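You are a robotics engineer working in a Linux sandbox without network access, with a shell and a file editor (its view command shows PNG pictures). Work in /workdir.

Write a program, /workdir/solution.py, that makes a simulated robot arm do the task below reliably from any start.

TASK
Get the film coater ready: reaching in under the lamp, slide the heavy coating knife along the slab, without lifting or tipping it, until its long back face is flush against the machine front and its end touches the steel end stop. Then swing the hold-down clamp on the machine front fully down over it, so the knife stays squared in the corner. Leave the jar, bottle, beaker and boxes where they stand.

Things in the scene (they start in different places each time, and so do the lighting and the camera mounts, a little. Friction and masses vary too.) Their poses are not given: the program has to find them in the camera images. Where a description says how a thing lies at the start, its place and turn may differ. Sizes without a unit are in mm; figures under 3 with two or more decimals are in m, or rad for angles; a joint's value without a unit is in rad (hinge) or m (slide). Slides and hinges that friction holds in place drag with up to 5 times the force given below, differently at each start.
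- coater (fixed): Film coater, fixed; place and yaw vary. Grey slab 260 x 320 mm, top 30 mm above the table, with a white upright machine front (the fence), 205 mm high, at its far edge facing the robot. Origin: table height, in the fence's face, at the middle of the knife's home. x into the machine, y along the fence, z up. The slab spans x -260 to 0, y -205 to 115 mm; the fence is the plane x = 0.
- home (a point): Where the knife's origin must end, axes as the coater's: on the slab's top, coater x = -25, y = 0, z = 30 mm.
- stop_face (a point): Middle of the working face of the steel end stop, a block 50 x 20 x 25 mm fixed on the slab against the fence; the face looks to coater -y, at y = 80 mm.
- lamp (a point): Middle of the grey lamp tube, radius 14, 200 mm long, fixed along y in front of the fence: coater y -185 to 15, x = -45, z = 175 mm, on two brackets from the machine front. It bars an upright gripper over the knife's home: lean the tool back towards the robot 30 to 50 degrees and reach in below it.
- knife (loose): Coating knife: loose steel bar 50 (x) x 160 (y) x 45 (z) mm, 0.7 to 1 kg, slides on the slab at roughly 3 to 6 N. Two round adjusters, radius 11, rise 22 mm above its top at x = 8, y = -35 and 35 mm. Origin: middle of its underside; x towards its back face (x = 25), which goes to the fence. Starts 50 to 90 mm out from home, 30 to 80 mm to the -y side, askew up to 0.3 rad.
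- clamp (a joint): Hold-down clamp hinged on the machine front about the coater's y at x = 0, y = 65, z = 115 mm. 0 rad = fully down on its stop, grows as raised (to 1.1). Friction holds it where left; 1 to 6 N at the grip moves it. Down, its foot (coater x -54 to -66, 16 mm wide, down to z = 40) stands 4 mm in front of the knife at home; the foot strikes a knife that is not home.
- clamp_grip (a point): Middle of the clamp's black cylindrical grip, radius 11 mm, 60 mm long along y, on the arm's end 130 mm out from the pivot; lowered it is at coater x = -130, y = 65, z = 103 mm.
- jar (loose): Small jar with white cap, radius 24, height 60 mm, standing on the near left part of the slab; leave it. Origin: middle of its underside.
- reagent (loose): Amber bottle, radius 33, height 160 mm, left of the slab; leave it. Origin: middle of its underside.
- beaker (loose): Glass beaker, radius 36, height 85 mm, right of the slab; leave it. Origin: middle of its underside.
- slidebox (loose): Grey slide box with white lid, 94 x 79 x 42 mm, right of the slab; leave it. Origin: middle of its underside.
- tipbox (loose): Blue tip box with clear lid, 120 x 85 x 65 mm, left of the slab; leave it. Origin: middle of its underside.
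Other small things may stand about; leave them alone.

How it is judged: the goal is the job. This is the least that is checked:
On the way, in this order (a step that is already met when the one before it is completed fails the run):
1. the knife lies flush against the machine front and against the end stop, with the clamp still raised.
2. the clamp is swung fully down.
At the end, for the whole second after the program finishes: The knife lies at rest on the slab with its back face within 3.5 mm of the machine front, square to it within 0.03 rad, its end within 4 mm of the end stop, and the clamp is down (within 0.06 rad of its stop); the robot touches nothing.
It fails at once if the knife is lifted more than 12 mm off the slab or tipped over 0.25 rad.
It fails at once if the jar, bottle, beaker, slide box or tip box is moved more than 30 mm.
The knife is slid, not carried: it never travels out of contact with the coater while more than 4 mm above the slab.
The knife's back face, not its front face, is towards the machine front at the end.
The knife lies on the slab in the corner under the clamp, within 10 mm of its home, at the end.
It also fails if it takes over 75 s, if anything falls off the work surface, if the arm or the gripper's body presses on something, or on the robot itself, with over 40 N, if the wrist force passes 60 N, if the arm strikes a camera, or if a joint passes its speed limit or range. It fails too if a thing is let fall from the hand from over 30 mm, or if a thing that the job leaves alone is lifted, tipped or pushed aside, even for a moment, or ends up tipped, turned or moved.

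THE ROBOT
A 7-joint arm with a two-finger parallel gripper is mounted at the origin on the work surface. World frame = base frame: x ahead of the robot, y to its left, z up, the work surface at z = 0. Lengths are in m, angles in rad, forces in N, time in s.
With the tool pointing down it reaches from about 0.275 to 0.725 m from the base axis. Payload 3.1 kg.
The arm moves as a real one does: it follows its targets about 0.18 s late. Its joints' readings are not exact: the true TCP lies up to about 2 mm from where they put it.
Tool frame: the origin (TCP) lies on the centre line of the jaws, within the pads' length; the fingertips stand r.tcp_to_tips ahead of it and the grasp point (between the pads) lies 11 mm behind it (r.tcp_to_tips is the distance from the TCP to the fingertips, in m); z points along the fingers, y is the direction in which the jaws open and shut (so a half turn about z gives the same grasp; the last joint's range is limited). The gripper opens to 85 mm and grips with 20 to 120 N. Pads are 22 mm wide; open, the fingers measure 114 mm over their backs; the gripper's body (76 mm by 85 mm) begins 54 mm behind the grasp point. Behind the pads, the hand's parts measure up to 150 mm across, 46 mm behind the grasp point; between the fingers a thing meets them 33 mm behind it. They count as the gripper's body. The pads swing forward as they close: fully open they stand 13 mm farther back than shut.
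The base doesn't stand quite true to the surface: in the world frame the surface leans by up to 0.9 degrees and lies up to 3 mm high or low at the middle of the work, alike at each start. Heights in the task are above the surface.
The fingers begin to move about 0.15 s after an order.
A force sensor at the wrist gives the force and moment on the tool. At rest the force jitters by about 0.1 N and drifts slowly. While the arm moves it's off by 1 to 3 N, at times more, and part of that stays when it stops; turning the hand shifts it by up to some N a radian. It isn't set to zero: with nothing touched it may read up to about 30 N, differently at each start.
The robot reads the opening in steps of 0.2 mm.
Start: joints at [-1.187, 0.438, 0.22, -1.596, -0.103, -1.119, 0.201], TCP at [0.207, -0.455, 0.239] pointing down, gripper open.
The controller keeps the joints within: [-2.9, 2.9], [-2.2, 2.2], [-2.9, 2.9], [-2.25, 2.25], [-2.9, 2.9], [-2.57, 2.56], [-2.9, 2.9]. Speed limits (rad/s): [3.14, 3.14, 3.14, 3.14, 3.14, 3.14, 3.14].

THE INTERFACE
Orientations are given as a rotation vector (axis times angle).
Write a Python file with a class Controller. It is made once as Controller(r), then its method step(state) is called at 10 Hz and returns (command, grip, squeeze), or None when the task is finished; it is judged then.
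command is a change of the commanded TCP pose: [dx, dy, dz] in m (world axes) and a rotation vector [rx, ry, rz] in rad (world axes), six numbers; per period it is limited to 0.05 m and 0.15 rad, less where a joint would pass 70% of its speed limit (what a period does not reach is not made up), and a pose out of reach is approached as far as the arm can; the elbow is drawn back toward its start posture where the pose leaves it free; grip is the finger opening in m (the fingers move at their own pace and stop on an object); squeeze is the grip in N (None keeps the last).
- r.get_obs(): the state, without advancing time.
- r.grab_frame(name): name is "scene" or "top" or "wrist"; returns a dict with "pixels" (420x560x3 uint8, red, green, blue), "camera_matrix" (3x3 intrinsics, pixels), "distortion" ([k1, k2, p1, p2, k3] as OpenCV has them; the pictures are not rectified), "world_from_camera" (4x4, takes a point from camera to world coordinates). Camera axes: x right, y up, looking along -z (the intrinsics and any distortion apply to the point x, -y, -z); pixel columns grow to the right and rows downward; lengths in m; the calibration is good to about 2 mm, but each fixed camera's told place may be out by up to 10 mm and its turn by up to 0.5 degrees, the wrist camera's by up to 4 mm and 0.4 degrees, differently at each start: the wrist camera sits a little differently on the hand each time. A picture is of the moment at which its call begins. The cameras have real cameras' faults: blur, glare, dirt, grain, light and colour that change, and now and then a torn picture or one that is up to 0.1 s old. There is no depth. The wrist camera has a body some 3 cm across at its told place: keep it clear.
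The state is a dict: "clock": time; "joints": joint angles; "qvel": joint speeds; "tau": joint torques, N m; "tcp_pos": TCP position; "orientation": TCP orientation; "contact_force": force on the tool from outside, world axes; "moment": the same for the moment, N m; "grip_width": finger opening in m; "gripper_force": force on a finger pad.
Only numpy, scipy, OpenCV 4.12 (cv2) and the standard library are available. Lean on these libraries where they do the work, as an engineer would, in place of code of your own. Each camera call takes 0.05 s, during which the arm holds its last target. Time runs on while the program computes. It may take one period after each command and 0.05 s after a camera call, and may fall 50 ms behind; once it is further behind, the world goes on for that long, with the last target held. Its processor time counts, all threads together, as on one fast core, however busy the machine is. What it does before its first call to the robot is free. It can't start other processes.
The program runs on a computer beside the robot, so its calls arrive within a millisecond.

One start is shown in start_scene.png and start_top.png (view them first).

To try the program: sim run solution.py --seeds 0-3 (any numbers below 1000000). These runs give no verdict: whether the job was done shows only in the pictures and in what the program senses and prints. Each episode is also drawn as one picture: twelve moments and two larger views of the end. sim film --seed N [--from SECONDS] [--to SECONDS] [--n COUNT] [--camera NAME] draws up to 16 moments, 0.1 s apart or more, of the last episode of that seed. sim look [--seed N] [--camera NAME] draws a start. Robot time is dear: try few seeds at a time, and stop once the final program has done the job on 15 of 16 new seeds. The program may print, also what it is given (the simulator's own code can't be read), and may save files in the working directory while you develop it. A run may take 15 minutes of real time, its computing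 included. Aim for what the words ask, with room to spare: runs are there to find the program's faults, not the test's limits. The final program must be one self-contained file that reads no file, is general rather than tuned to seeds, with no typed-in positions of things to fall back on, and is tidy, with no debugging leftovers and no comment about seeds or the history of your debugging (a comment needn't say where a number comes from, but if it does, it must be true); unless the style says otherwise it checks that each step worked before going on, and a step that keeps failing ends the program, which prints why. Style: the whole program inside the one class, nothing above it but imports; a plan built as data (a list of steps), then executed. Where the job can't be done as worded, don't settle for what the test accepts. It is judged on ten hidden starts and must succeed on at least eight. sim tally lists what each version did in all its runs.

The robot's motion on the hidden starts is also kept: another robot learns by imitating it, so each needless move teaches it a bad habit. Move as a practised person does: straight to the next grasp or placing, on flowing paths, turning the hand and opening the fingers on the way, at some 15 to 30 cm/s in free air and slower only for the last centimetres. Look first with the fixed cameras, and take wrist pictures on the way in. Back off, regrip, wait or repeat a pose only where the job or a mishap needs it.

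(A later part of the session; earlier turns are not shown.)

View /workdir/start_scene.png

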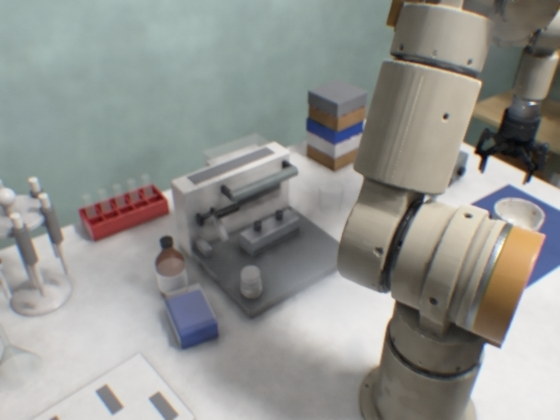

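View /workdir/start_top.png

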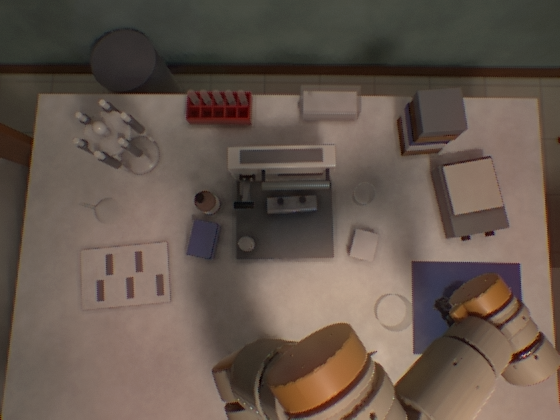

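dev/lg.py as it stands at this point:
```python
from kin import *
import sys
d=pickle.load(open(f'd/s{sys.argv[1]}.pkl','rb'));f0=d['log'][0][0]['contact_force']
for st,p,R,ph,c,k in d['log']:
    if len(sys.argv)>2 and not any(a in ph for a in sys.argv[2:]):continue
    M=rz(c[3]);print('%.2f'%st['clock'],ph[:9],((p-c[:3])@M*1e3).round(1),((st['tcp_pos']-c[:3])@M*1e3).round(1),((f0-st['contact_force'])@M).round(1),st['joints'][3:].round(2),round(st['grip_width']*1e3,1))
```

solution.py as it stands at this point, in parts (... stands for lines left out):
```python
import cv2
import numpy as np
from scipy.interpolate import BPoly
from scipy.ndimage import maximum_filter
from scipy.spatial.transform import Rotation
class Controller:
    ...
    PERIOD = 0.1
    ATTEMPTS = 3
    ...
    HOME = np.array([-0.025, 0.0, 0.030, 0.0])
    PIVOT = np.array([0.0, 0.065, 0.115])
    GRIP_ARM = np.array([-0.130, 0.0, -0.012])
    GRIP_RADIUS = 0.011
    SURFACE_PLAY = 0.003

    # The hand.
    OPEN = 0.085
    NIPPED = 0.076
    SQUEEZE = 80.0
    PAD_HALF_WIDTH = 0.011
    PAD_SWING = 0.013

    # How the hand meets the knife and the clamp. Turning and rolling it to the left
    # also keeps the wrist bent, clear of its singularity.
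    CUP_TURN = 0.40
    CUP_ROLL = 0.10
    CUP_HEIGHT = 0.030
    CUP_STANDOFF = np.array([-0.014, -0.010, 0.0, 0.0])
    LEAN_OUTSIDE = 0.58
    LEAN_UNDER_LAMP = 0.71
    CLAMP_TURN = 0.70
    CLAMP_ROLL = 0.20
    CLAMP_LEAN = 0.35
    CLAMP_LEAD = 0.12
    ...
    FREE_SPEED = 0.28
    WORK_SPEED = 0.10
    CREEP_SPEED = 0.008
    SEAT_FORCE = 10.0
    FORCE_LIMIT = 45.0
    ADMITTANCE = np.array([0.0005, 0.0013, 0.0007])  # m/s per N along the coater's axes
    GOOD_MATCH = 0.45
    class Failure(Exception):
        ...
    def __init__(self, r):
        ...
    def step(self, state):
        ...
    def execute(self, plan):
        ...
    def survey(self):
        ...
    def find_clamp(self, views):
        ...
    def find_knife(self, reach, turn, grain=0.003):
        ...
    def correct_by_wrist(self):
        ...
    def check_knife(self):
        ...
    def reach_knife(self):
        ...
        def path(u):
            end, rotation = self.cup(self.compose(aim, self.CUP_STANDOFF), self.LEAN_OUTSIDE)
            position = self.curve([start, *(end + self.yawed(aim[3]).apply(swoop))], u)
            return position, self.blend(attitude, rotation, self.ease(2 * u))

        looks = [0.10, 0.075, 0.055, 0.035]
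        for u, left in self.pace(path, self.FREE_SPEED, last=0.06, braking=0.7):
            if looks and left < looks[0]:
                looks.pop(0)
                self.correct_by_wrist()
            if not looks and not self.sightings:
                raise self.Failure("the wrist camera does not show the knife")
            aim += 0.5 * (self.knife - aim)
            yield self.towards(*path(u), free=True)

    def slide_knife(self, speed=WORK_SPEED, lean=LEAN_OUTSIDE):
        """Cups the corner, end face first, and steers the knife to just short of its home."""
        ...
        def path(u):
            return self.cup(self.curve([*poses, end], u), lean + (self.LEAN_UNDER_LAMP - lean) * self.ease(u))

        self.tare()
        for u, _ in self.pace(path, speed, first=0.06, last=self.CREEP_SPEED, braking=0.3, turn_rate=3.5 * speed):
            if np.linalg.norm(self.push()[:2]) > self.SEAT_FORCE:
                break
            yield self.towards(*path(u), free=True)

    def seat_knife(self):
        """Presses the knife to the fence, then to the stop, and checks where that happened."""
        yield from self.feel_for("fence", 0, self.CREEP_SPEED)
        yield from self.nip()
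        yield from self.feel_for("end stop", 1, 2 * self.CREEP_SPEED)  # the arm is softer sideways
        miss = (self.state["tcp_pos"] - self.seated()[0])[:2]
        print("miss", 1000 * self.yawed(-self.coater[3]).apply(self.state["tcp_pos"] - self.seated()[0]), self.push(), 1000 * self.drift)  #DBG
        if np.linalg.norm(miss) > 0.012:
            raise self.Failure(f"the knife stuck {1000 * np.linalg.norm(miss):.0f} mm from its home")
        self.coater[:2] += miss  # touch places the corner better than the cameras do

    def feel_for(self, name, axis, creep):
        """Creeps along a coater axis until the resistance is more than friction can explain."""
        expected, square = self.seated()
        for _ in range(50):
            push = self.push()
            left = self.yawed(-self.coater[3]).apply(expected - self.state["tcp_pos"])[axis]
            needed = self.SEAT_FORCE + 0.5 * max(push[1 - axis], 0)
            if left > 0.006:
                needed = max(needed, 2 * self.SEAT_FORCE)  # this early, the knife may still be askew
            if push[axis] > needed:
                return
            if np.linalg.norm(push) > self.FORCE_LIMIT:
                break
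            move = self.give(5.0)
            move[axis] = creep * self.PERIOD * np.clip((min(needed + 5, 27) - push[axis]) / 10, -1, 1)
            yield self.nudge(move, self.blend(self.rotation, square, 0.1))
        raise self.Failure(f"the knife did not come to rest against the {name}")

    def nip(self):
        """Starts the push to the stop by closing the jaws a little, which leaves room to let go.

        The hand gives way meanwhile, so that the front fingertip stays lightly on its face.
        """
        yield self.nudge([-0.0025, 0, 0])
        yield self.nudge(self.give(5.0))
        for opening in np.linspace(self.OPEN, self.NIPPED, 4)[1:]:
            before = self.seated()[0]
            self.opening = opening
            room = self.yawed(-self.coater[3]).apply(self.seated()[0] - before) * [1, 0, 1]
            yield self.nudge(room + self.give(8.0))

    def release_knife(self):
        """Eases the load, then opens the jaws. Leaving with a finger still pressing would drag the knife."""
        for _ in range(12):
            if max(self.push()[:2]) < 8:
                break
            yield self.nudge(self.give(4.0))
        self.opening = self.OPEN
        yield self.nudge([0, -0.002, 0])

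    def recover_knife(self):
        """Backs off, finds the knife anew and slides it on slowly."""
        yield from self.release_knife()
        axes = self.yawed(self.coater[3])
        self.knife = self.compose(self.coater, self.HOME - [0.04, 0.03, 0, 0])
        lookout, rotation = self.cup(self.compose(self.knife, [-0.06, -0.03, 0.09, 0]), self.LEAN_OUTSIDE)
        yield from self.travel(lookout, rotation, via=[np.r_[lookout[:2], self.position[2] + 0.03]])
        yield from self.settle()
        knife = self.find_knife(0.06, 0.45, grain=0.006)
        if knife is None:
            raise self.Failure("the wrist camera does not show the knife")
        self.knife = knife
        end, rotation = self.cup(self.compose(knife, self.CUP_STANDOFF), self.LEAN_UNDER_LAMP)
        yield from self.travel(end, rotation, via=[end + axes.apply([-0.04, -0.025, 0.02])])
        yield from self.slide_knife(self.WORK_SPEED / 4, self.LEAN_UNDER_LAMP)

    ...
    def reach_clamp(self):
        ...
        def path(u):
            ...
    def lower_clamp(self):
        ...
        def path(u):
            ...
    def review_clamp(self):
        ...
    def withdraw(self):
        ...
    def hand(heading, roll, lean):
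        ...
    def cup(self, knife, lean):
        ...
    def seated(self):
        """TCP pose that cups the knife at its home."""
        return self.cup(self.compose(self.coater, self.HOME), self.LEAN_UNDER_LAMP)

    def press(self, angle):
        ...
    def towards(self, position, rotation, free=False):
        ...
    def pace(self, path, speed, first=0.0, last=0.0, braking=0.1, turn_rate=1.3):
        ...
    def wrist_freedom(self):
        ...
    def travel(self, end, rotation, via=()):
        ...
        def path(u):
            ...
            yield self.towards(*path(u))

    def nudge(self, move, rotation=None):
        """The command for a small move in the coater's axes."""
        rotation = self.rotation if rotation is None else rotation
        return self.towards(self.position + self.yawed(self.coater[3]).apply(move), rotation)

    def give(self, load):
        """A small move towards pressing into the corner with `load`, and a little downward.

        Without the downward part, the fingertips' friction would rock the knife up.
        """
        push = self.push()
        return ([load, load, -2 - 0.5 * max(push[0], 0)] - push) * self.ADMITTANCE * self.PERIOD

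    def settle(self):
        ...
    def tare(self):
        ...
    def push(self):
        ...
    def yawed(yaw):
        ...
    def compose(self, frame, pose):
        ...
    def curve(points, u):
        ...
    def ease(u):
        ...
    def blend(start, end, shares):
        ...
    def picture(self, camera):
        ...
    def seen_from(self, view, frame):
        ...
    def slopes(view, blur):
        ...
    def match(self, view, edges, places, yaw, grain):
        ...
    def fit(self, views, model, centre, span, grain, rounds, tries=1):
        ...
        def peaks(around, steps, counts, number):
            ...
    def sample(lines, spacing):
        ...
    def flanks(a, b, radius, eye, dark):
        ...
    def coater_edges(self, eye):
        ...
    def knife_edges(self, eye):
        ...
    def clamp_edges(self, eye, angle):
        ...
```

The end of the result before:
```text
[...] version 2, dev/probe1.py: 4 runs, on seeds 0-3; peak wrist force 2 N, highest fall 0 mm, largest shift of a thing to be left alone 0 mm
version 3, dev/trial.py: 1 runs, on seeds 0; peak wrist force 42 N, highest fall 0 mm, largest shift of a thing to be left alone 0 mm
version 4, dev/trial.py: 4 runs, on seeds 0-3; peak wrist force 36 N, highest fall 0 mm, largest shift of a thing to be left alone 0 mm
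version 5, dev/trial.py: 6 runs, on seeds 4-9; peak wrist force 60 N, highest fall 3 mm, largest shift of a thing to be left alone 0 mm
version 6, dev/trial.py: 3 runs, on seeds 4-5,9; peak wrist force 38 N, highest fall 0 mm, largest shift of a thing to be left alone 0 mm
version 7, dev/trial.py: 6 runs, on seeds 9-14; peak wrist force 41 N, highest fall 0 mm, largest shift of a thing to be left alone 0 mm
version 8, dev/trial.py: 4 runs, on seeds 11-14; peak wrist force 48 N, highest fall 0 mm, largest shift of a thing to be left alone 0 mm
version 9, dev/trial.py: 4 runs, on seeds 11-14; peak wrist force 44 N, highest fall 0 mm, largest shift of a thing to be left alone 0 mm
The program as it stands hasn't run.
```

```bash
cd /workdir && sed -n 312,372p solution.py; cd dev; export OMP_NUM_THREADS=1; python lg.py 11 seat release; python lg.py 11 reach_clamp | head -8;  python lg.py 14 seat release; python lg.py 14 reach_clamp | head -8
```

```text
    def lower_clamp(self):
        """Follows the grip's arc down, then creeps until the stop resists more than the hinge did."""
        top, angle = self.clamp_angle + self.CLAMP_LEAD, 0.03
        radius = np.linalg.norm(self.GRIP_ARM)

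        def path(u):
            return self.press(top + (angle - top) * u)

        downward = []
        for u, _ in self.pace(path, self.WORK_SPEED, first=0.06, last=self.CREEP_SPEED, braking=0.25):
            if np.linalg.norm(self.push()) > self.FORCE_LIMIT:
                raise self.Failure("the clamp jammed on its way down")
            downward.append(-self.push()[2])
            yield self.towards(*path(u))
        drag = np.median(downward[-6:])
        while True:
            height = self.state["tcp_pos"][2] - self.press(0.0)[0][2]
            extra = 6 if height < self.SURFACE_PLAY else 15
            if -self.push()[2] > min(drag + extra, self.FORCE_LIMIT):
                break
            angle -= self.CREEP_SPEED * self.PERIOD / radius
            if angle < -0.13:
                raise self.Failure("the clamp's stop was not felt")
            yield self.towards(*self.press(angle))
        print("stop", height, angle, drag, self.push())  #DBG
        if height > 0.04 * radius:
            raise self.Failure(f"the clamp stopped {1000 * height:.0f} mm short")

    def review_clamp(self):
        """Lifts the hand and measures the clamp's angle anew."""
        yield from self.travel(self.position + self.yawed(self.coater[3]).apply([-0.03, -0.03, 0.07]), self.rotation)
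        yield from self.settle()
        self.find_clamp([self.seen_from(self.picture("wrist"), self.coater)])

    def withdraw(self):
        """Lifts the fingertips off the grip."""
        yield from self.travel(self.position + self.yawed(self.coater[3]).apply([-0.01, -0.01, 0.04]), self.rotation)
        yield from self.settle()
        if np.linalg.norm(self.push()) > 6:
            raise self.Failure("the hand still touches something")

    # ---- Hand poses

    @staticmethod
    def hand(heading, roll, lean):
        """The hand leaning away from a heading, with its camera trailing."""
        return Rotation.from_euler("ZXY", [heading, roll, np.pi - lean])

    def cup(self, knife, lean):
        """TCP pose at which the open fingertips touch the knife's front and end faces.

        A knife askew to the left is met more squarely, which puts the push left of its middle.
        """
        turn = self.CUP_TURN - 0.5 * np.clip(knife[3] - self.coater[3], 0, 0.3)
        rotation = self.hand(knife[3] + turn, self.CUP_ROLL, lean)
        x, y = [-0.025, -0.080] + self.opening / 2 * np.array([np.sin(turn), np.cos(turn)])
        edge = [-self.PAD_HALF_WIDTH, 0, self.r.tcp_to_tips - self.PAD_SWING * (self.opening / self.OPEN) ** 2]
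        return self.compose(knife, [x, y, self.CUP_HEIGHT, 0])[:3] - rotation.apply(edge), rotation

    def seated(self):
        """TCP pose that cups the knife at its home."""
5.44 seat_knif [-43.8 -51.   48.9] [-47.9 -52.3  48.5] [ 2.4 -1.3 -1. ] [-1.78  1.59 -0.51  0.99] 85.1
5.54 seat_knif [-43.  -50.3  48.9] [-46.4 -53.4  48. ] [ 2.5 -1.2 -1.7] [-1.78  1.57 -0.5   1.  ] 85.1
5.64 seat_knif [-42.2 -49.6  48.8] [-45.4 -53.7  47.3] [ 3.1 -0.3 -2.3] [-1.77  1.56 -0.49  1.01] 85.1
5.74 seat_knif [-41.4 -49.1  48.7] [-44.9 -53.5  46.4] [ 3.1  1.2 -2.8] [-1.77  1.56 -0.49  1.01] 85.1
5.84 seat_knif [-40.6 -48.7  48.6] [-44.2 -53.1  45.7] [ 3.8  1.4 -2.3] [-1.77  1.55 -0.48  1.01] 85.1
5.94 seat_knif [-39.8 -48.1  48.3] [-43.2 -52.7  46.1] [4.7 0.8 1.4] [-1.77  1.55 -0.47  1.02] 85.1
6.04 seat_knif [-39.  -47.7  47.8] [-41.7 -52.4  46.9] [3.6 1.3 2.2] [-1.77  1.54 -0.46  1.02] 85.1
6.14 seat_knif [-38.4 -47.3  47.3] [-41.  -52.2  47. ] [9.3 2.2 0.8] [-1.77  1.54 -0.46  1.02] 85.1
6.24 seat_knif [-40.9 -47.3  47.3] [-40.7 -52.1  46.7] [16.2  4.2 -5.4] [-1.78  1.54 -0.45  1.02] 85.1
6.34 seat_knif [-41.8 -47.5  47.1] [-40.3 -52.1  46.5] [ 24.3   6.  -11.2] [-1.78  1.53 -0.45  1.02] 85.1
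6.44 seat_knif [-43.4 -47.1  47.6] [-40.4 -52.1  46.6] [18.8  4.6 -8.7] [-1.78  1.53 -0.45  1.02] 85.1
6.54 seat_knif [-44.6 -46.5  48.1] [-40.7 -52.1  46.7] [10.1  3.2 -3.4] [-1.78  1.53 -0.44  1.01] 85.1
6.64 seat_knif [-45.7 -45.8  48.5] [-41.3 -52.3  47.4] [ 9.2  2.7 -3.5] [-1.79  1.54 -0.44  1.  ] 82.4
6.74 seat_knif [-45.8 -44.2  48.3] [-42.2 -51.5  47.9] [ 7.7  4.4 -3.5] [-1.79  1.54 -0.44  0.99] 79.7
6.84 seat_knif [-46.2 -42.6  48.2] [-43.4 -51.   48.4] [12.5  6.3 -6.5] [-1.8   1.54 -0.44  0.98] 76.8
6.94 seat_knif [-46.3 -41.   48.3] [-43.9 -51.1  48.5] [ 8.3  7.6 -6.4] [-1.8   1.55 -0.43  0.98] 76.5
7.04 seat_knif [-46.5 -39.7  48.4] [-44.1 -51.   48.4] [ 8.8 10.8 -8.3] [-1.8   1.55 -0.43  0.97] 76.5
7.14 seat_knif [-46.7 -38.9  48.7] [-44.2 -50.9  48.4] [  9.5  14.3 -10.1] [-1.81  1.56 -0.42  0.97] 76.5
7.24 release_k [-44.4 -36.5  48.9] [-41.8 -46.8  48.4] [ 10.1  17.1 -10.9] [-1.81  1.56 -0.42  0.96] 76.5
7.34 release_k [-44.6 -38.4  49.2] [-42.1 -46.8  48.4] [ 10.   18.6 -10. ] [-1.81  1.57 -0.42  0.96] 76.5
7.44 release_k [-44.9 -40.1  49.2] [-42.4 -46.9  48.5] [ 9.4 16.7 -6.5] [-1.81  1.57 -0.41  0.96] 76.5
7.54 release_k [-45.1 -41.3  48.9] [-42.6 -47.   48.5] [ 9.  12.7 -3.3] [-1.81  1.57 -0.42  0.96] 76.5
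7.64 release_k [-45.2 -41.8  48.7] [-42.8 -47.1  48.5] [ 6.9  8.2 -2.3] [-1.81  1.56 -0.42  0.96] 76.5
7.74 release_k [-45.2 -43.8  48.7] [-42.9 -47.3  48.5] [ 5.8  4.7 -1.7] [-1.81  1.56 -0.42  0.97] 76.5
7.84 reach_cla [-50.1 -48.5  49.9] [-43.1 -47.6  48.5] [ 6.3  3.5 -1.4] [-1.81  1.56 -0.42  0.97] 76.5
7.94 reach_cla [-60.2 -55.1  54.8] [-42.9 -48.   48.5] [ 0.4 -0.8  0.6] [-1.81  1.55 -0.42  0.97] 81.9
8.04 reach_cla [-75.3 -60.5  66.3] [-45.4 -49.8  49.5] [-0.2  0.4  0.7] [-1.82  1.54 -0.42  0.98] 85.1
8.14 reach_cla [-92.5 -62.5  85.3] [-53.8 -52.4  52. ] [-0.6 -0.9  1.4] [-1.83  1.51 -0.43  1.01] 85.1
8.24 reach_cla [-106.9  -60.5  108.2] [-65.9 -60.6  59.2] [0.4 0.8 0.9] [-1.84  1.43 -0.45  1.1 ] 85.1
8.34 reach_cla [-117.3  -55.4  132.6] [-81.1 -65.2  72.8] [-0.1  1.3  0.3] [-1.84  1.29 -0.48  1.26] 85.1
8.44 reach_cla [-123.6  -47.7  157.8] [-96.9 -62.3  91.5] [1.6 0.9 1. ] [-1.83  1.12 -0.54  1.44] 79.5
8.54 reach_cla [-125.6  -37.6  182.9] [-107.5  -57.1  114.5] [0.7 1.3 0.9] [-1.79  0.97 -0.62  1.63] 65.9
4.83 seat_knif [-43.8 -51.3  48.7] [-47.1 -53.6  49. ] [4.2 1.1 1.4] [-1.83  0.84 -0.25  1.51] 85.1
4.92 seat_knif [-43.  -50.8  48.3] [-45.2 -52.3  49.3] [4.  1.  1.4] [-1.83  0.84 -0.25  1.52] 85.1
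5.03 seat_knif [-42.2 -50.4  48. ] [-44.1 -51.6  49.3] [ 6.6  1.5 -1. ] [-1.83  0.84 -0.25  1.52] 85.1
5.12 seat_knif [-41.5 -50.   47.8] [-43.3 -51.3  49. ] [ 7.2  1.8 -3.1] [-1.82  0.83 -0.25  1.53] 85.1
5.22 seat_knif [-40.8 -49.6  47.7] [-42.4 -51.   48.8] [ 7.4  2.2 -3.7] [-1.82  0.83 -0.24  1.53] 85.1
5.33 seat_knif [-40.2 -49.3  47.5] [-41.7 -50.6  48.5] [ 7.7  2.3 -3.7] [-1.82  0.83 -0.24  1.54] 85.1
5.42 seat_knif [-39.6 -49.   47.4] [-41.  -50.3  48.3] [ 8.7  2.6 -4.4] [-1.82  0.82 -0.24  1.54] 85.1
5.53 seat_knif [-39.  -48.8  47.3] [-40.4 -50.   48.1] [ 9.2  3.  -5.1] [-1.82  0.82 -0.24  1.55] 85.1
5.62 seat_knif [-41.5 -48.8  47.3] [-40.2 -49.9  47.9] [13.6  4.5 -9.9] [-1.82  0.81 -0.24  1.55] 85.1
5.72 seat_knif [-42.1 -48.9  47.4] [-40.  -49.8  47.9] [ 18.    5.6 -12.7] [-1.82  0.81 -0.24  1.56] 85.1
5.83 seat_knif [-44.2 -49.3  48.1] [-39.6 -49.7  47.8] [ 27.9  11.  -16.2] [-1.82  0.81 -0.23  1.56] 85.1
5.92 seat_knif [-46.1 -49.7  49. ] [-39.7 -49.4  47.8] [ 23.3  11.  -17.4] [-1.83  0.81 -0.23  1.56] 85.1
6.03 seat_knif [-47.8 -50.   50.2] [-40.4 -49.2  48.1] [ 22.   10.4 -21.6] [-1.83  0.81 -0.23  1.56] 82.7
6.12 seat_knif [-48.3 -48.4  51. ] [-41.1 -50.3  48.6] [ 15.   11.6 -20.3] [-1.84  0.8  -0.22  1.55] 80.0
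6.22 seat_knif [-48.5 -47.3  51.4] [-41.9 -51.3  49.4] [  8.6  12.5 -11.7] [-1.84  0.8  -0.22  1.55] 77.0
6.33 release_k [-47.6 -44.   51.4] [-41.8 -46.8  49.6] [ 6.2 15.1 -5.7] [-1.85  0.8  -0.21  1.55] 76.8
6.42 release_k [-47.6 -45.6  51.2] [-42.6 -46.9  49.7] [ 4.3 16.3 -1.5] [-1.85  0.8  -0.21  1.55] 76.8
6.53 release_k [-47.6 -47.1  51. ] [-43.2 -47.4  49.7] [ 4.5 15.4 -1. ] [-1.85  0.8  -0.21  1.55] 76.5
6.62 release_k [-47.6 -48.2  50.7] [-43.3 -47.5  49.7] [ 3.7 12.3  0.4] [-1.85  0.8  -0.21  1.56] 76.5
6.72 release_k [-47.6 -48.9  50.3] [-43.4 -47.6  49.7] [3.1 8.8 1.4] [-1.85  0.79 -0.21  1.56] 76.5
6.83 release_k [-47.6 -50.9  50.3] [-43.6 -48.   49.7] [3.8 6.2 0.8] [-1.85  0.79 -0.21  1.56] 76.5
6.92 reach_cla [-52.2 -55.4  51.5] [-43.6 -48.1  49.8] [3.  4.4 2.4] [-1.85  0.78 -0.21  1.56] 76.5
7.03 reach_cla [-62.1 -61.9  56.1] [-44.1 -47.7  50. ] [ 0.4 -1.3  0.3] [-1.85  0.78 -0.21  1.57] 81.9
7.12 reach_cla [-77.1 -67.2  66.7] [-46.2 -49.2  50.5] [-0.7 -0.1  0.8] [-1.86  0.77 -0.22  1.57] 85.1
7.22 reach_cla [-94.9 -69.1  84.3] [-54.2 -53.5  53.3] [-0.9 -0.7  0.6] [-1.87  0.76 -0.24  1.58] 85.1
7.33 reach_cla [-111.   -67.1  105.4] [-67.  -62.1  60.5] [-0.2 -0.7 -0.1] [-1.87  0.74 -0.28  1.61] 85.1
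7.42 reach_cla [-123.9  -61.7  128. ] [-85.3 -67.3  71.5] [1.2 0.8 1.3] [-1.87  0.69 -0.36  1.67] 85.1
7.53 reach_cla [-133.2  -53.5  151.6] [-100.2  -66.7   89.3] [1.1 0.3 0.8] [-1.85  0.63 -0.46  1.76] 79.5
7.62 reach_cla [-138.6  -42.5  175.2] [-112.6  -62.9  110.8] [ 1.1 -0.8  0.3] [-1.82  0.55 -0.56  1.85] 65.9
```

```bash
cd /workdir/dev; export OMP_NUM_THREADS=1; cp ../solution.py v4.py; cat push2d.py; cat emu.py; time python push2d.py; python push2d.py OPEN=0.076
```

```text
import sys,io,contextlib;sys.path.insert(0,'..')
from kin import *
from solution import Controller
from multiprocessing import Pool
OV=eval('dict(%s)'%','.join(sys.argv[1:]))
def boxpen(p,hx,hy):
    dx=hx-abs(p.real);dy=hy-abs(p.imag);return np.maximum(np.minimum(dx,dy),0),np.where(dx<dy,np.sign(p.real),1j*np.sign(p.imag))
def batch(seed,N=150):
    g=np.random.default_rng(seed);U=lambda a,b:g.uniform(a,b,N);B=lambda a,b:a+(b-a)*g.beta(.5,.5,N)
    p=-.025-B(.05,.09)-1j*B(.03,.08);th=B(-.3,.3);m=U(.7,1);ms=U(.18,.55);mp=U(.5,1.1);mf=U(.2,.55);I=m*(.05**2+.16**2)/12
    init=np.c_[p.real*1e3+25,p.imag*1e3,th,ms,mp];v=p*0;w=th*0;e=U(-.004,.004)+1j*U(-.004,.004)
    class R: tcp_to_tips=.008
    class C(Controller):
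        def see(s):i=s.i;return np.array([(p+e)[i].real,(p+e)[i].imag,.03,th[i]+g.uniform(-.03,.03)])
        def survey(s):
            i=s.i;s.tries=0;s.clamp_angle=.8;s.knife=s.see();s.coater=np.array([e[i].real+g.uniform(-.002,.002),e[i].imag+g.uniform(-.002,.002),0,g.uniform(-.02,.02)])
        def reach_knife(s):
            s.tries+=1;yield s.towards(*s.cup(s.compose(s.knife,s.CUP_STANDOFF),s.LEAN_OUTSIDE))
        def find_knife(s,*a,**k):s.tries+=1;return s.see()
        def check_knife(s):
            if abs(th[s.i])>.05 or abs(p[s.i]+.025)>.007:raise s.Failure('x')
        def lower_clamp(s):
            s.done='ok'
            while 1:yield np.zeros(6)
    for k,x in OV.items():setattr(C,k,x)
    cs=[C(R) for _ in range(N)]
    for i,c in enumerate(cs):c.i=i;c.done=None;c.survey();c.survey=lambda:None;c.position,c.rotation=c.cup(c.compose(c.knife,c.CUP_STANDOFF),c.LEAN_OUTSIDE);c.sent=c.position
    TIP=lambda w:np.array([[-.011,y,.008-.013*(w/.085)**2.6] for y in(w/2,w/2+.0075,-w/2,-w/2-.0075)]+[[0,0,0]])
    def hand():
        h=np.array([c.rotation.apply(TIP(c.opening or .085))+c.sent for c in cs]);return h[...,0]+1j*h[...,1]-(h[...,2]>.085)*np.array([.15]*4+[0])
    H=[hand()]*3;h=H[0].copy();F=p*0;peak=th*0;T=th*0;dt=4e-4;ph=U(0,6.28),U(0,6.28);ff=th*0;wob=0*p
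    for k in range(220):
        for i,c in enumerate(cs):
            c.step(dict(clock=k*.1,tcp_pos=np.array([h[i,4].real,h[i,4].imag,c.sent[2]]),contact_force=np.array([F[i].real,F[i].imag,0])+g.normal(0,.5,3),joints=Q0,qvel=Q0*0))
            if not c.done:T[i]=k*.1
        if k<14:wob=.005*min(k/4,1)*(np.sin(ph[0]+k*.4)+1j*np.sin(ph[1]+k*.4))
        H.append(hand()+wob[:,None])
        if all(c.done for c in cs) and k*.1>T.max()+.7:break
        for j in range(250):
            tgt=H[-3]+(H[-2]-H[-3])*j/250;hv=(tgt-h)/.08;h=h+hv*dt;E=np.exp(1j*th)[:,None];P=p[:,None]
            vel=lambda x:v[:,None]+1j*w[:,None]*(x-P)
            def con(d,n,vr,mu,K):
                vn=(vr*n.conj()).real;vt=(vr*n.conj()).imag;N_=np.maximum(K*d-np.minimum(d*4e5,50)*vn,0);return n*(N_-1j*np.clip(vt*400,-mu[:,None]*N_,mu[:,None]*N_))
            X=P+E*np.array([.025+.08j,.025-.08j,-.025+.08j,-.025-.08j]);V=vel(X)
            f=-V*np.minimum(150,(ms*m*9.8/4)[:,None]/(abs(V)+1e-9))+con(np.maximum(X.real,0),-1+0*X,V,mf,5e4)
            d,n=boxpen(X-(.09j),.05,.01);f+=con(d,n,V,mf,5e4)
            S=P*0+(-.05+.08j);d,n=boxpen((S-P)/E,.025,.08);fs=con(d,-n*E,vel(S),mf,5e4)
            Y=h[:,:4];d,n=boxpen((Y-P)/E,.025,.08);fh=con(d,-n*E,vel(Y)-hv[:,:4],mp,5e3)
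            ft=np.c_[f,fs,fh];xt=np.c_[X,S,Y]-P
            v+=ft.sum(1)/m*dt;w+=(xt.conj()*ft).imag.sum(1)/I*dt;p+=v*dt;th+=w*dt
            F=-fh.sum(1)-5e3*np.maximum(Y.real,0).sum(1)
        peak=np.maximum(peak,abs(F))
    X=p[:,None]+np.exp(1j*th)[:,None]*np.array([.025+.08j,.025-.08j,-.025+.08j])
    return np.c_[init,[(c.done=='ok')*c.tries for c in cs],-X[:,:2].real.min(1)*1e3,80-X[:,[0,2]].imag.min(1)*1e3,th,peak,T]
def quiet(s):
    with contextlib.redirect_stdout(io.StringIO()):return batch(s)
with Pool(4) as P:r=np.vstack(P.map(quiet,range(4)))
bad=(r[:,5]!=1)|(r[:,6]>2)|(r[:,7]>2)|(r[:,9]>45);np.set_printoptions(precision=2)
print('bad',bad.sum(),'of',len(r),'| x y yaw ms mp ok gapx gapy yaw peak T');print(r[bad][:12]);print(np.percentile(r[:,6:],[50,95,100],axis=0))
import sys;sys.path.insert(0,'..')
from kin import *
from solution import Controller
import itertools
from multiprocessing import Pool
def box(x,y,z,n=7): return np.array(list(itertools.product(np.linspace(*x,n),np.linspace(*y,n),np.linspace(*z,n))))
def cyl(r,z):
    a,zz=np.meshgrid(np.linspace(0,6.28,24),np.arange(z[0],z[1]+1,8));return np.c_[r*np.cos(a).ravel(),r*np.sin(a).ravel(),zz.ravel()]
def hand(w):
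    t=8-13*w/85;h=w/2
    f=np.vstack([box((-11,11),(h,h+7.5),(t-37,t),4),box((-8,8),(h,h+14.5),(t-37,t-12),3)])
    k=np.vstack([box((-19,19),(h,h+22),(t-55,t-36),4),box((-19,19),(0,64+11*w/85),(-90,-52),5)])
    m=lambda a:np.vstack([a,a*[1,-1,1]])
    return dict(fing=m(f),knuck=m(k),body=np.vstack([cyl(43,(-160,-65)),cyl(50,(-330,-170))]),cam=box((68,102),(-11,23),(-152,-118),3))
H={85:hand(85),0:hand(0)}
def dbox(P,lo,hi):
    d=np.maximum(np.array(lo)-P,P-np.array(hi));return np.linalg.norm(np.maximum(d,0),axis=1)+np.minimum(d.max(1),0)
def dcyl(P,c,ax,r,h):
    Q=P-c;d=np.c_[np.linalg.norm(np.delete(Q,ax,1),axis=1)-r,abs(Q[:,ax])-h];return np.linalg.norm(np.maximum(d,0),axis=1)+np.minimum(d.max(1),0)
def case(g):
    cx,cy,cw,kx,ky,kw,th=g
    class C(Controller):
        def survey(s):
            s.coater=np.array([cx,cy,0,cw]);s.knife=s.compose(s.coater,[-.025-kx,-ky,.03,kw]);s.clamp_angle=th;yield from ()
        def correct_by_wrist(s,*a):s.sightings=[s.knife]*3
        def picture(s,n):pass
        def towards(s,p,r,free=False):return super().towards(p,r)
        def seat_knife(s):
            yield s.towards(*s.cup(s.compose(s.coater,s.HOME),s.LEAN_UNDER_LAMP))
        def check_knife(s): yield from ()
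        def release_knife(s):
            yield s.towards(s.position+s.yawed(cw).apply([-.002,-.008,0]),s.rotation)
        def check_clamp(s): yield from ()
        def push(s): return np.array([0,0,-30.])*(s.opening==0 and s.position[2]<.1235 and s.low)
    for k,v in OV.items(): setattr(C,k,v)
    class R: tcp_to_tips=.008
    c=C(R);q=Q0.copy();res={};t=0;shut=0
    def up(k,v):res[k]=min(res.get(k,1e9),v)
    while True:
        p,M,_,_=fk(q);o=c.step(dict(clock=t,tcp_pos=p,orientation=Rot.from_matrix(M).as_rotvec(),contact_force=np.zeros(3),grip_width=0,joints=q,qvel=q*0))
        if o is None:break
        t+=.1;ph=c.commands.gi_yieldfrom.__name__;c.low=ph=='lower_clamp';M=c.rotation.as_matrix();qn=ik(q,c.position,M,k=.2,it=8)
        up((ph,'-dq*100'),-abs(qn-q).max()*100);q=qn;up((ph,'lim*100'),(LIM-abs(q)).min()*100);up((ph,'-err'),-np.linalg.norm(fk(q)[0]-c.position)*1e3);up((ph,'-q6*100'),-q[5]*100)
        shut+=o[1]<.01
        for n,P in H[0 if shut>5 else 85].items():
            W=P/1e3@M.T+c.position;P=(W-[cx,cy,0])@rz(cw)*1e3
            ob=dict(lamp=dcyl(P,[-45,-85,175],1,14,100),fence=dbox(P,[0,-205,0],[70,115,205]),slab=P[:,2]-30,jar=dcyl(P,[-218,78,60],2,36,30),bottle=dcyl(P,[-90,190,80],2,45,80),right=dbox(P,[-300,-400,0],[0,-240,85]))
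            if 'knife' in ph or ph.startswith('reach'):
                Q=(P-[0,65,115])@ry(th);ob['clamp']=np.minimum.reduce([dcyl(Q,[-130,0,-12],1,11,30),dbox(Q,[-66,-8,-75],[-54,8,0]),dbox(Q,[-130,-8,-15],[0,8,6])])
            if ph.startswith('reach'):
                k=c.knife if 'knife' in ph else c.compose(c.coater,c.HOME);Q=(W-k[:3])@rz(k[3])*1e3
                ob['knife']=np.minimum.reduce([dbox(Q,[-25,-80,0],[25,80,45]),dcyl(Q,[8,-35,56],2,11,11),dcyl(Q,[8,35,56],2,11,11)])
            for m,d in ob.items():up((ph,n+'-'+m),d.min())
    up(('all','-t'),-t);return res
G=[g+((.6,.85,1.1)[i%3],) for i,g in enumerate(itertools.product((.605,.70),(-.07,.10),(-.16,.16),(.05,.09),(.03,.08),(-.3,.3)))]+[(.65,0,0,.07,.05,0,.8),(.62,.05,0,.07,.05,0,.8),(.66,.1,-.15,.07,.05,0,.8)]
G=[tuple(g) for g in np.random.default_rng(0).uniform([.605,-.07,-.16,.05,.03,-.3,.6],[.70,.10,.16,.09,.08,.3,1.1],(400,7)).round(3).tolist()]
G=[(g[0],round(.015+(g[1]-.015)*.75+.13*g[2],3))+g[2:] for g in G]
OV=eval('dict(%s)'%','.join(sys.argv[1:]))
with Pool(4) as P:r=P.map(case,G)
for k in r[0]:
    v=np.array([x[k] for x in r])
    if v.min()<22:print(k,round(v.min(),1),'p5',round(np.percentile(v,5),1),'med',round(np.median(v),1),G[v.argmin()])
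print('( bad',[(g,round(min(v for k,v in x.items() if k[1]=='-err'))) for g,x in zip(G,r) if min(v for k,v in x.items() if k[1]=='-err')<-4])
bad 2 of 600 | x y yaw ms mp ok gapx gapy yaw peak T
[[-81.79 -30.27  -0.26   0.42   0.96   2.     4.22   0.89   0.02  24.31  12.9 ]
 [-71.51 -30.95   0.3    0.18   1.01   2.     0.     0.14   0.    37.22  10.3 ]]
[[ 0.    0.17  0.   26.63  5.8 ]
 [ 0.    0.41  0.   32.06  6.5 ]
 [ 4.22  0.89  0.02 37.22 12.9 ]]
bad 44 of 600 | x y yaw ms mp ok gapx gapy yaw peak T
[[-70.71 -31.5    0.26   0.22   1.08   0.   113.61 -27.52   0.79  33.36  21.9 ]
 [-80.23 -44.26   0.29   0.54   1.09   1.     5.65   1.88   0.03  19.32   4.5 ]
 [-86.92 -30.38   0.29   0.35   0.91   0.   130.98 -15.87   0.96  30.82  21.9 ]
 [-89.98 -30.43   0.22   0.27   0.72   0.   109.62 -29.13   0.75 100.1   21.9 ]
 [-89.8  -30.03   0.23   0.2    0.67   0.   153.27   7.3    1.21  38.58  21.9 ]
 [-71.37 -33.3    0.29   0.24   0.73   0.   122.38 -22.7    0.87  70.51  21.9 ]
 [-89.81 -36.44   0.3    0.32   0.83   0.   121.42 -23.33   0.86  43.36  21.9 ]
 [-88.88 -43.51   0.21   0.2    0.73   0.   109.7  -29.1    0.76  94.2   21.9 ]
 [-62.44 -33.15   0.29   0.23   0.84   0.   116.1  -26.37   0.81  69.53  21.9 ]
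 [-51.   -66.59   0.26   0.5    0.93   1.     5.46   1.78   0.03  21.07   4.9 ]
 [-87.04 -34.92   0.13   0.43   1.08   3.     0.     0.46   0.    27.68  18.5 ]
 [-88.19 -63.76  -0.17   0.52   0.69   1.     3.34   1.1    0.02  18.08   5.6 ]]
[[  0.     0.42   0.    23.78   5.8 ]
 [ 90.96   1.44   0.6   33.16  21.9 ]
 [153.27   7.3    1.21 108.56  21.9 ]]

real	0m26.037s
user	1m9.096s
sys	0m0.243s
```

```bash
cd /workdir && python - <<'E'
s=open('solution.py').read()
a=s.index('    def nip(self):');b=s.index('    def release_knife')
s=s[:a]+s[b:]
s=s.replace('        yield from self.nip()\n','')
s=s.replace('''        def path(u):
            return self.cup(self.curve([*poses, end], u), lean + (self.LEAN_UNDER_LAMP - lean) * self.ease(u))
''','''        def opening(u):
            return np.interp(u, [self.U0, 1.0], [self.OPEN, self.NARROWED])

        def path(u):
            knife = self.curve([*poses, end], u)
            return self.cup(knife, lean + (self.LEAN_UNDER_LAMP - lean) * self.ease(u), opening(u))
''')
s=s.replace('''                break
            yield self.towards(*path(u), free=True)

    def seat''','''                break
            self.opening = opening(u)
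            yield self.towards(*path(u), free=True)

    def seat''')
s=s.replace('    NIPPED = 0.076\n','    NARROWED = 0.078\n    U0 = 0.7\n')
s=s.replace('def cup(self, knife, lean):','def cup(self, knife, lean, opening=OPEN):')
s=s.replace('[-0.025, -0.080] + self.opening / 2','[-0.025, -0.080] + opening / 2').replace('(self.opening / self.OPEN) ** 2','(opening / self.OPEN) ** 2')
s=s.replace('self.HOME), self.LEAN_UNDER_LAMP)\n','self.HOME), self.LEAN_UNDER_LAMP, self.opening)\n')
open('solution.py','w').write(s)
E
cd dev; export OMP_NUM_THREADS=1; python push2d.py; python push2d.py NARROWED=0.080;  python push2d.py U0=0.85
```

```text
bad 8 of 600 | x y yaw ms mp ok gapx gapy yaw peak T
[[-86.92 -30.38   0.29   0.35   0.91   2.     0.     0.29   0.    33.43   9.4 ]
 [-51.   -66.59   0.26   0.5    0.93   1.     6.59   2.05   0.04  22.78   4.7 ]
 [-73.16 -77.72  -0.3    0.54   0.74   1.     2.67   0.87   0.02  23.08   5.6 ]
 [-61.79 -62.83   0.01   0.47   0.93   2.     0.     0.24   0.    26.8   13.2 ]
 [-81.79 -30.27  -0.26   0.42   0.96   2.     0.     0.22   0.    26.38  12.9 ]
 [-55.56 -63.26   0.16   0.5    0.99   1.     2.51   0.58   0.01  21.57   4.9 ]
 [-52.85 -79.86   0.09   0.42   0.87   1.     2.96   0.91   0.02  20.74   4.7 ]
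 [-71.51 -30.95   0.3    0.18   1.01   2.     0.     0.2    0.    37.84   9.5 ]]
[[ 0.    0.17  0.   25.2   5.6 ]
 [ 0.    0.32  0.   29.03  6.4 ]
 [ 6.59  2.05  0.04 37.84 13.2 ]]
bad 6 of 600 | x y yaw ms mp ok gapx gapy yaw peak T
[[-86.92 -30.38   0.29   0.35   0.91   2.     0.     0.09   0.    33.76   9.4 ]
 [-81.79 -30.27  -0.26   0.42   0.96   2.     0.     0.29   0.    28.18  12.8 ]
 [-69.37 -46.12  -0.23   0.47   0.72   2.     0.     0.37   0.    27.04  13.1 ]
 [-55.56 -63.26   0.16   0.5    0.99   1.     2.31   0.84   0.01  21.01   4.9 ]
 [-52.85 -79.86   0.09   0.42   0.87   1.     2.03   0.65   0.01  22.4    4.8 ]
 [-71.51 -30.95   0.3    0.18   1.01   2.     0.     0.3    0.    40.33   9.8 ]]
[[ 0.    0.21  0.   25.27  5.6 ]
 [ 0.    0.41  0.   28.96  6.4 ]
 [ 2.31  0.84  0.01 40.33 13.1 ]]
bad 9 of 600 | x y yaw ms mp ok gapx gapy yaw peak T
[[-86.92 -30.38   0.29   0.35   0.91   2.     0.     0.31   0.    32.17   9.4 ]
 [-51.   -66.59   0.26   0.5    0.93   1.     7.72   2.39   0.05  21.12   4.7 ]
 [-61.79 -62.83   0.01   0.47   0.93   2.     0.     0.26   0.    27.21  13.3 ]
 [-81.79 -30.27  -0.26   0.42   0.96   2.     0.     0.21   0.    28.11  12.9 ]
 [-50.6  -33.63  -0.21   0.5    0.8    1.     3.59   1.09   0.02  22.48   4.  ]
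 [-55.56 -63.26   0.16   0.5    0.99   1.     3.47   0.93   0.02  20.33   4.9 ]
 [-50.84 -54.13   0.01   0.51   0.97   1.     6.1    1.93   0.04  20.29   4.1 ]
 [-52.85 -79.86   0.09   0.42   0.87   1.     3.11   0.96   0.02  19.5    4.7 ]
 [-71.51 -30.95   0.3    0.18   1.01   2.     0.     0.19   0.    34.89  10.  ]]
[[ 0.    0.17  0.   25.12  5.6 ]
 [ 0.    0.32  0.   28.91  6.4 ]
 [ 7.72  2.39  0.05 36.64 13.3 ]]
```

```bash
cd /workdir && python - <<'E'
s=open('solution.py').read()
a=s.index('    def release_knife');b=s.index('    def recover_knife')
s=s[:a]+'''    def release_knife(self):
        """Shifts the load from the stop to the fence, then lets go by opening the jaws.

        Backing away with a fingertip still pressing would drag the knife along.
        """
        for _ in range(12):
            push = self.push()
            if push[0] > self.SEAT_FORCE + 2 and push[1] < self.SEAT_FORCE:
                break
            yield self.nudge(self.give(17.0, 4.0))
        self.opening = self.OPEN
        yield self.nudge([-0.001, -0.003, 0])

'''+s[b:]
s=s.replace('move = self.give(5.0)','move = self.give(8.0, 3.0)')
s=s.replace('''    def give(self, load):
        """A small move towards pressing into the corner with `load`, and a little downward.''','''    def give(self, on_fence, on_stop):
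        """A small move towards pressing into the corner with these loads, and a little downward.''')
s=s.replace('([load, load, -2','([on_fence, on_stop, -2')
open('solution.py','w').write(s)
E
cd dev; export OMP_NUM_THREADS=1; python push2d.py; python push2d.py NARROWED=0.079 U0=0.6
```

```text
bad 2 of 600 | x y yaw ms mp ok gapx gapy yaw peak T
[[-86.92 -30.38   0.29   0.35   0.91   2.     0.     0.34   0.    33.43  10.4 ]
 [-71.51 -30.95   0.3    0.18   1.01   2.     0.     0.4    0.    37.84   9.4 ]]
[[ 0.    0.4   0.   26.74  5.7 ]
 [ 0.    0.64  0.   29.7   6.5 ]
 [ 0.    0.85  0.   37.84 10.4 ]]
bad 2 of 600 | x y yaw ms mp ok gapx gapy yaw peak T
[[-86.92 -30.38   0.29   0.35   0.91   2.     0.     0.41   0.    31.51  10.1 ]
 [-71.51 -30.95   0.3    0.18   1.01   2.     0.     0.5    0.    36.99   9.4 ]]
[[ 0.    0.48  0.   26.71  5.7 ]
 [ 0.    0.76  0.   29.87  6.5 ]
 [ 0.    0.99  0.   36.99 10.1 ]]
```

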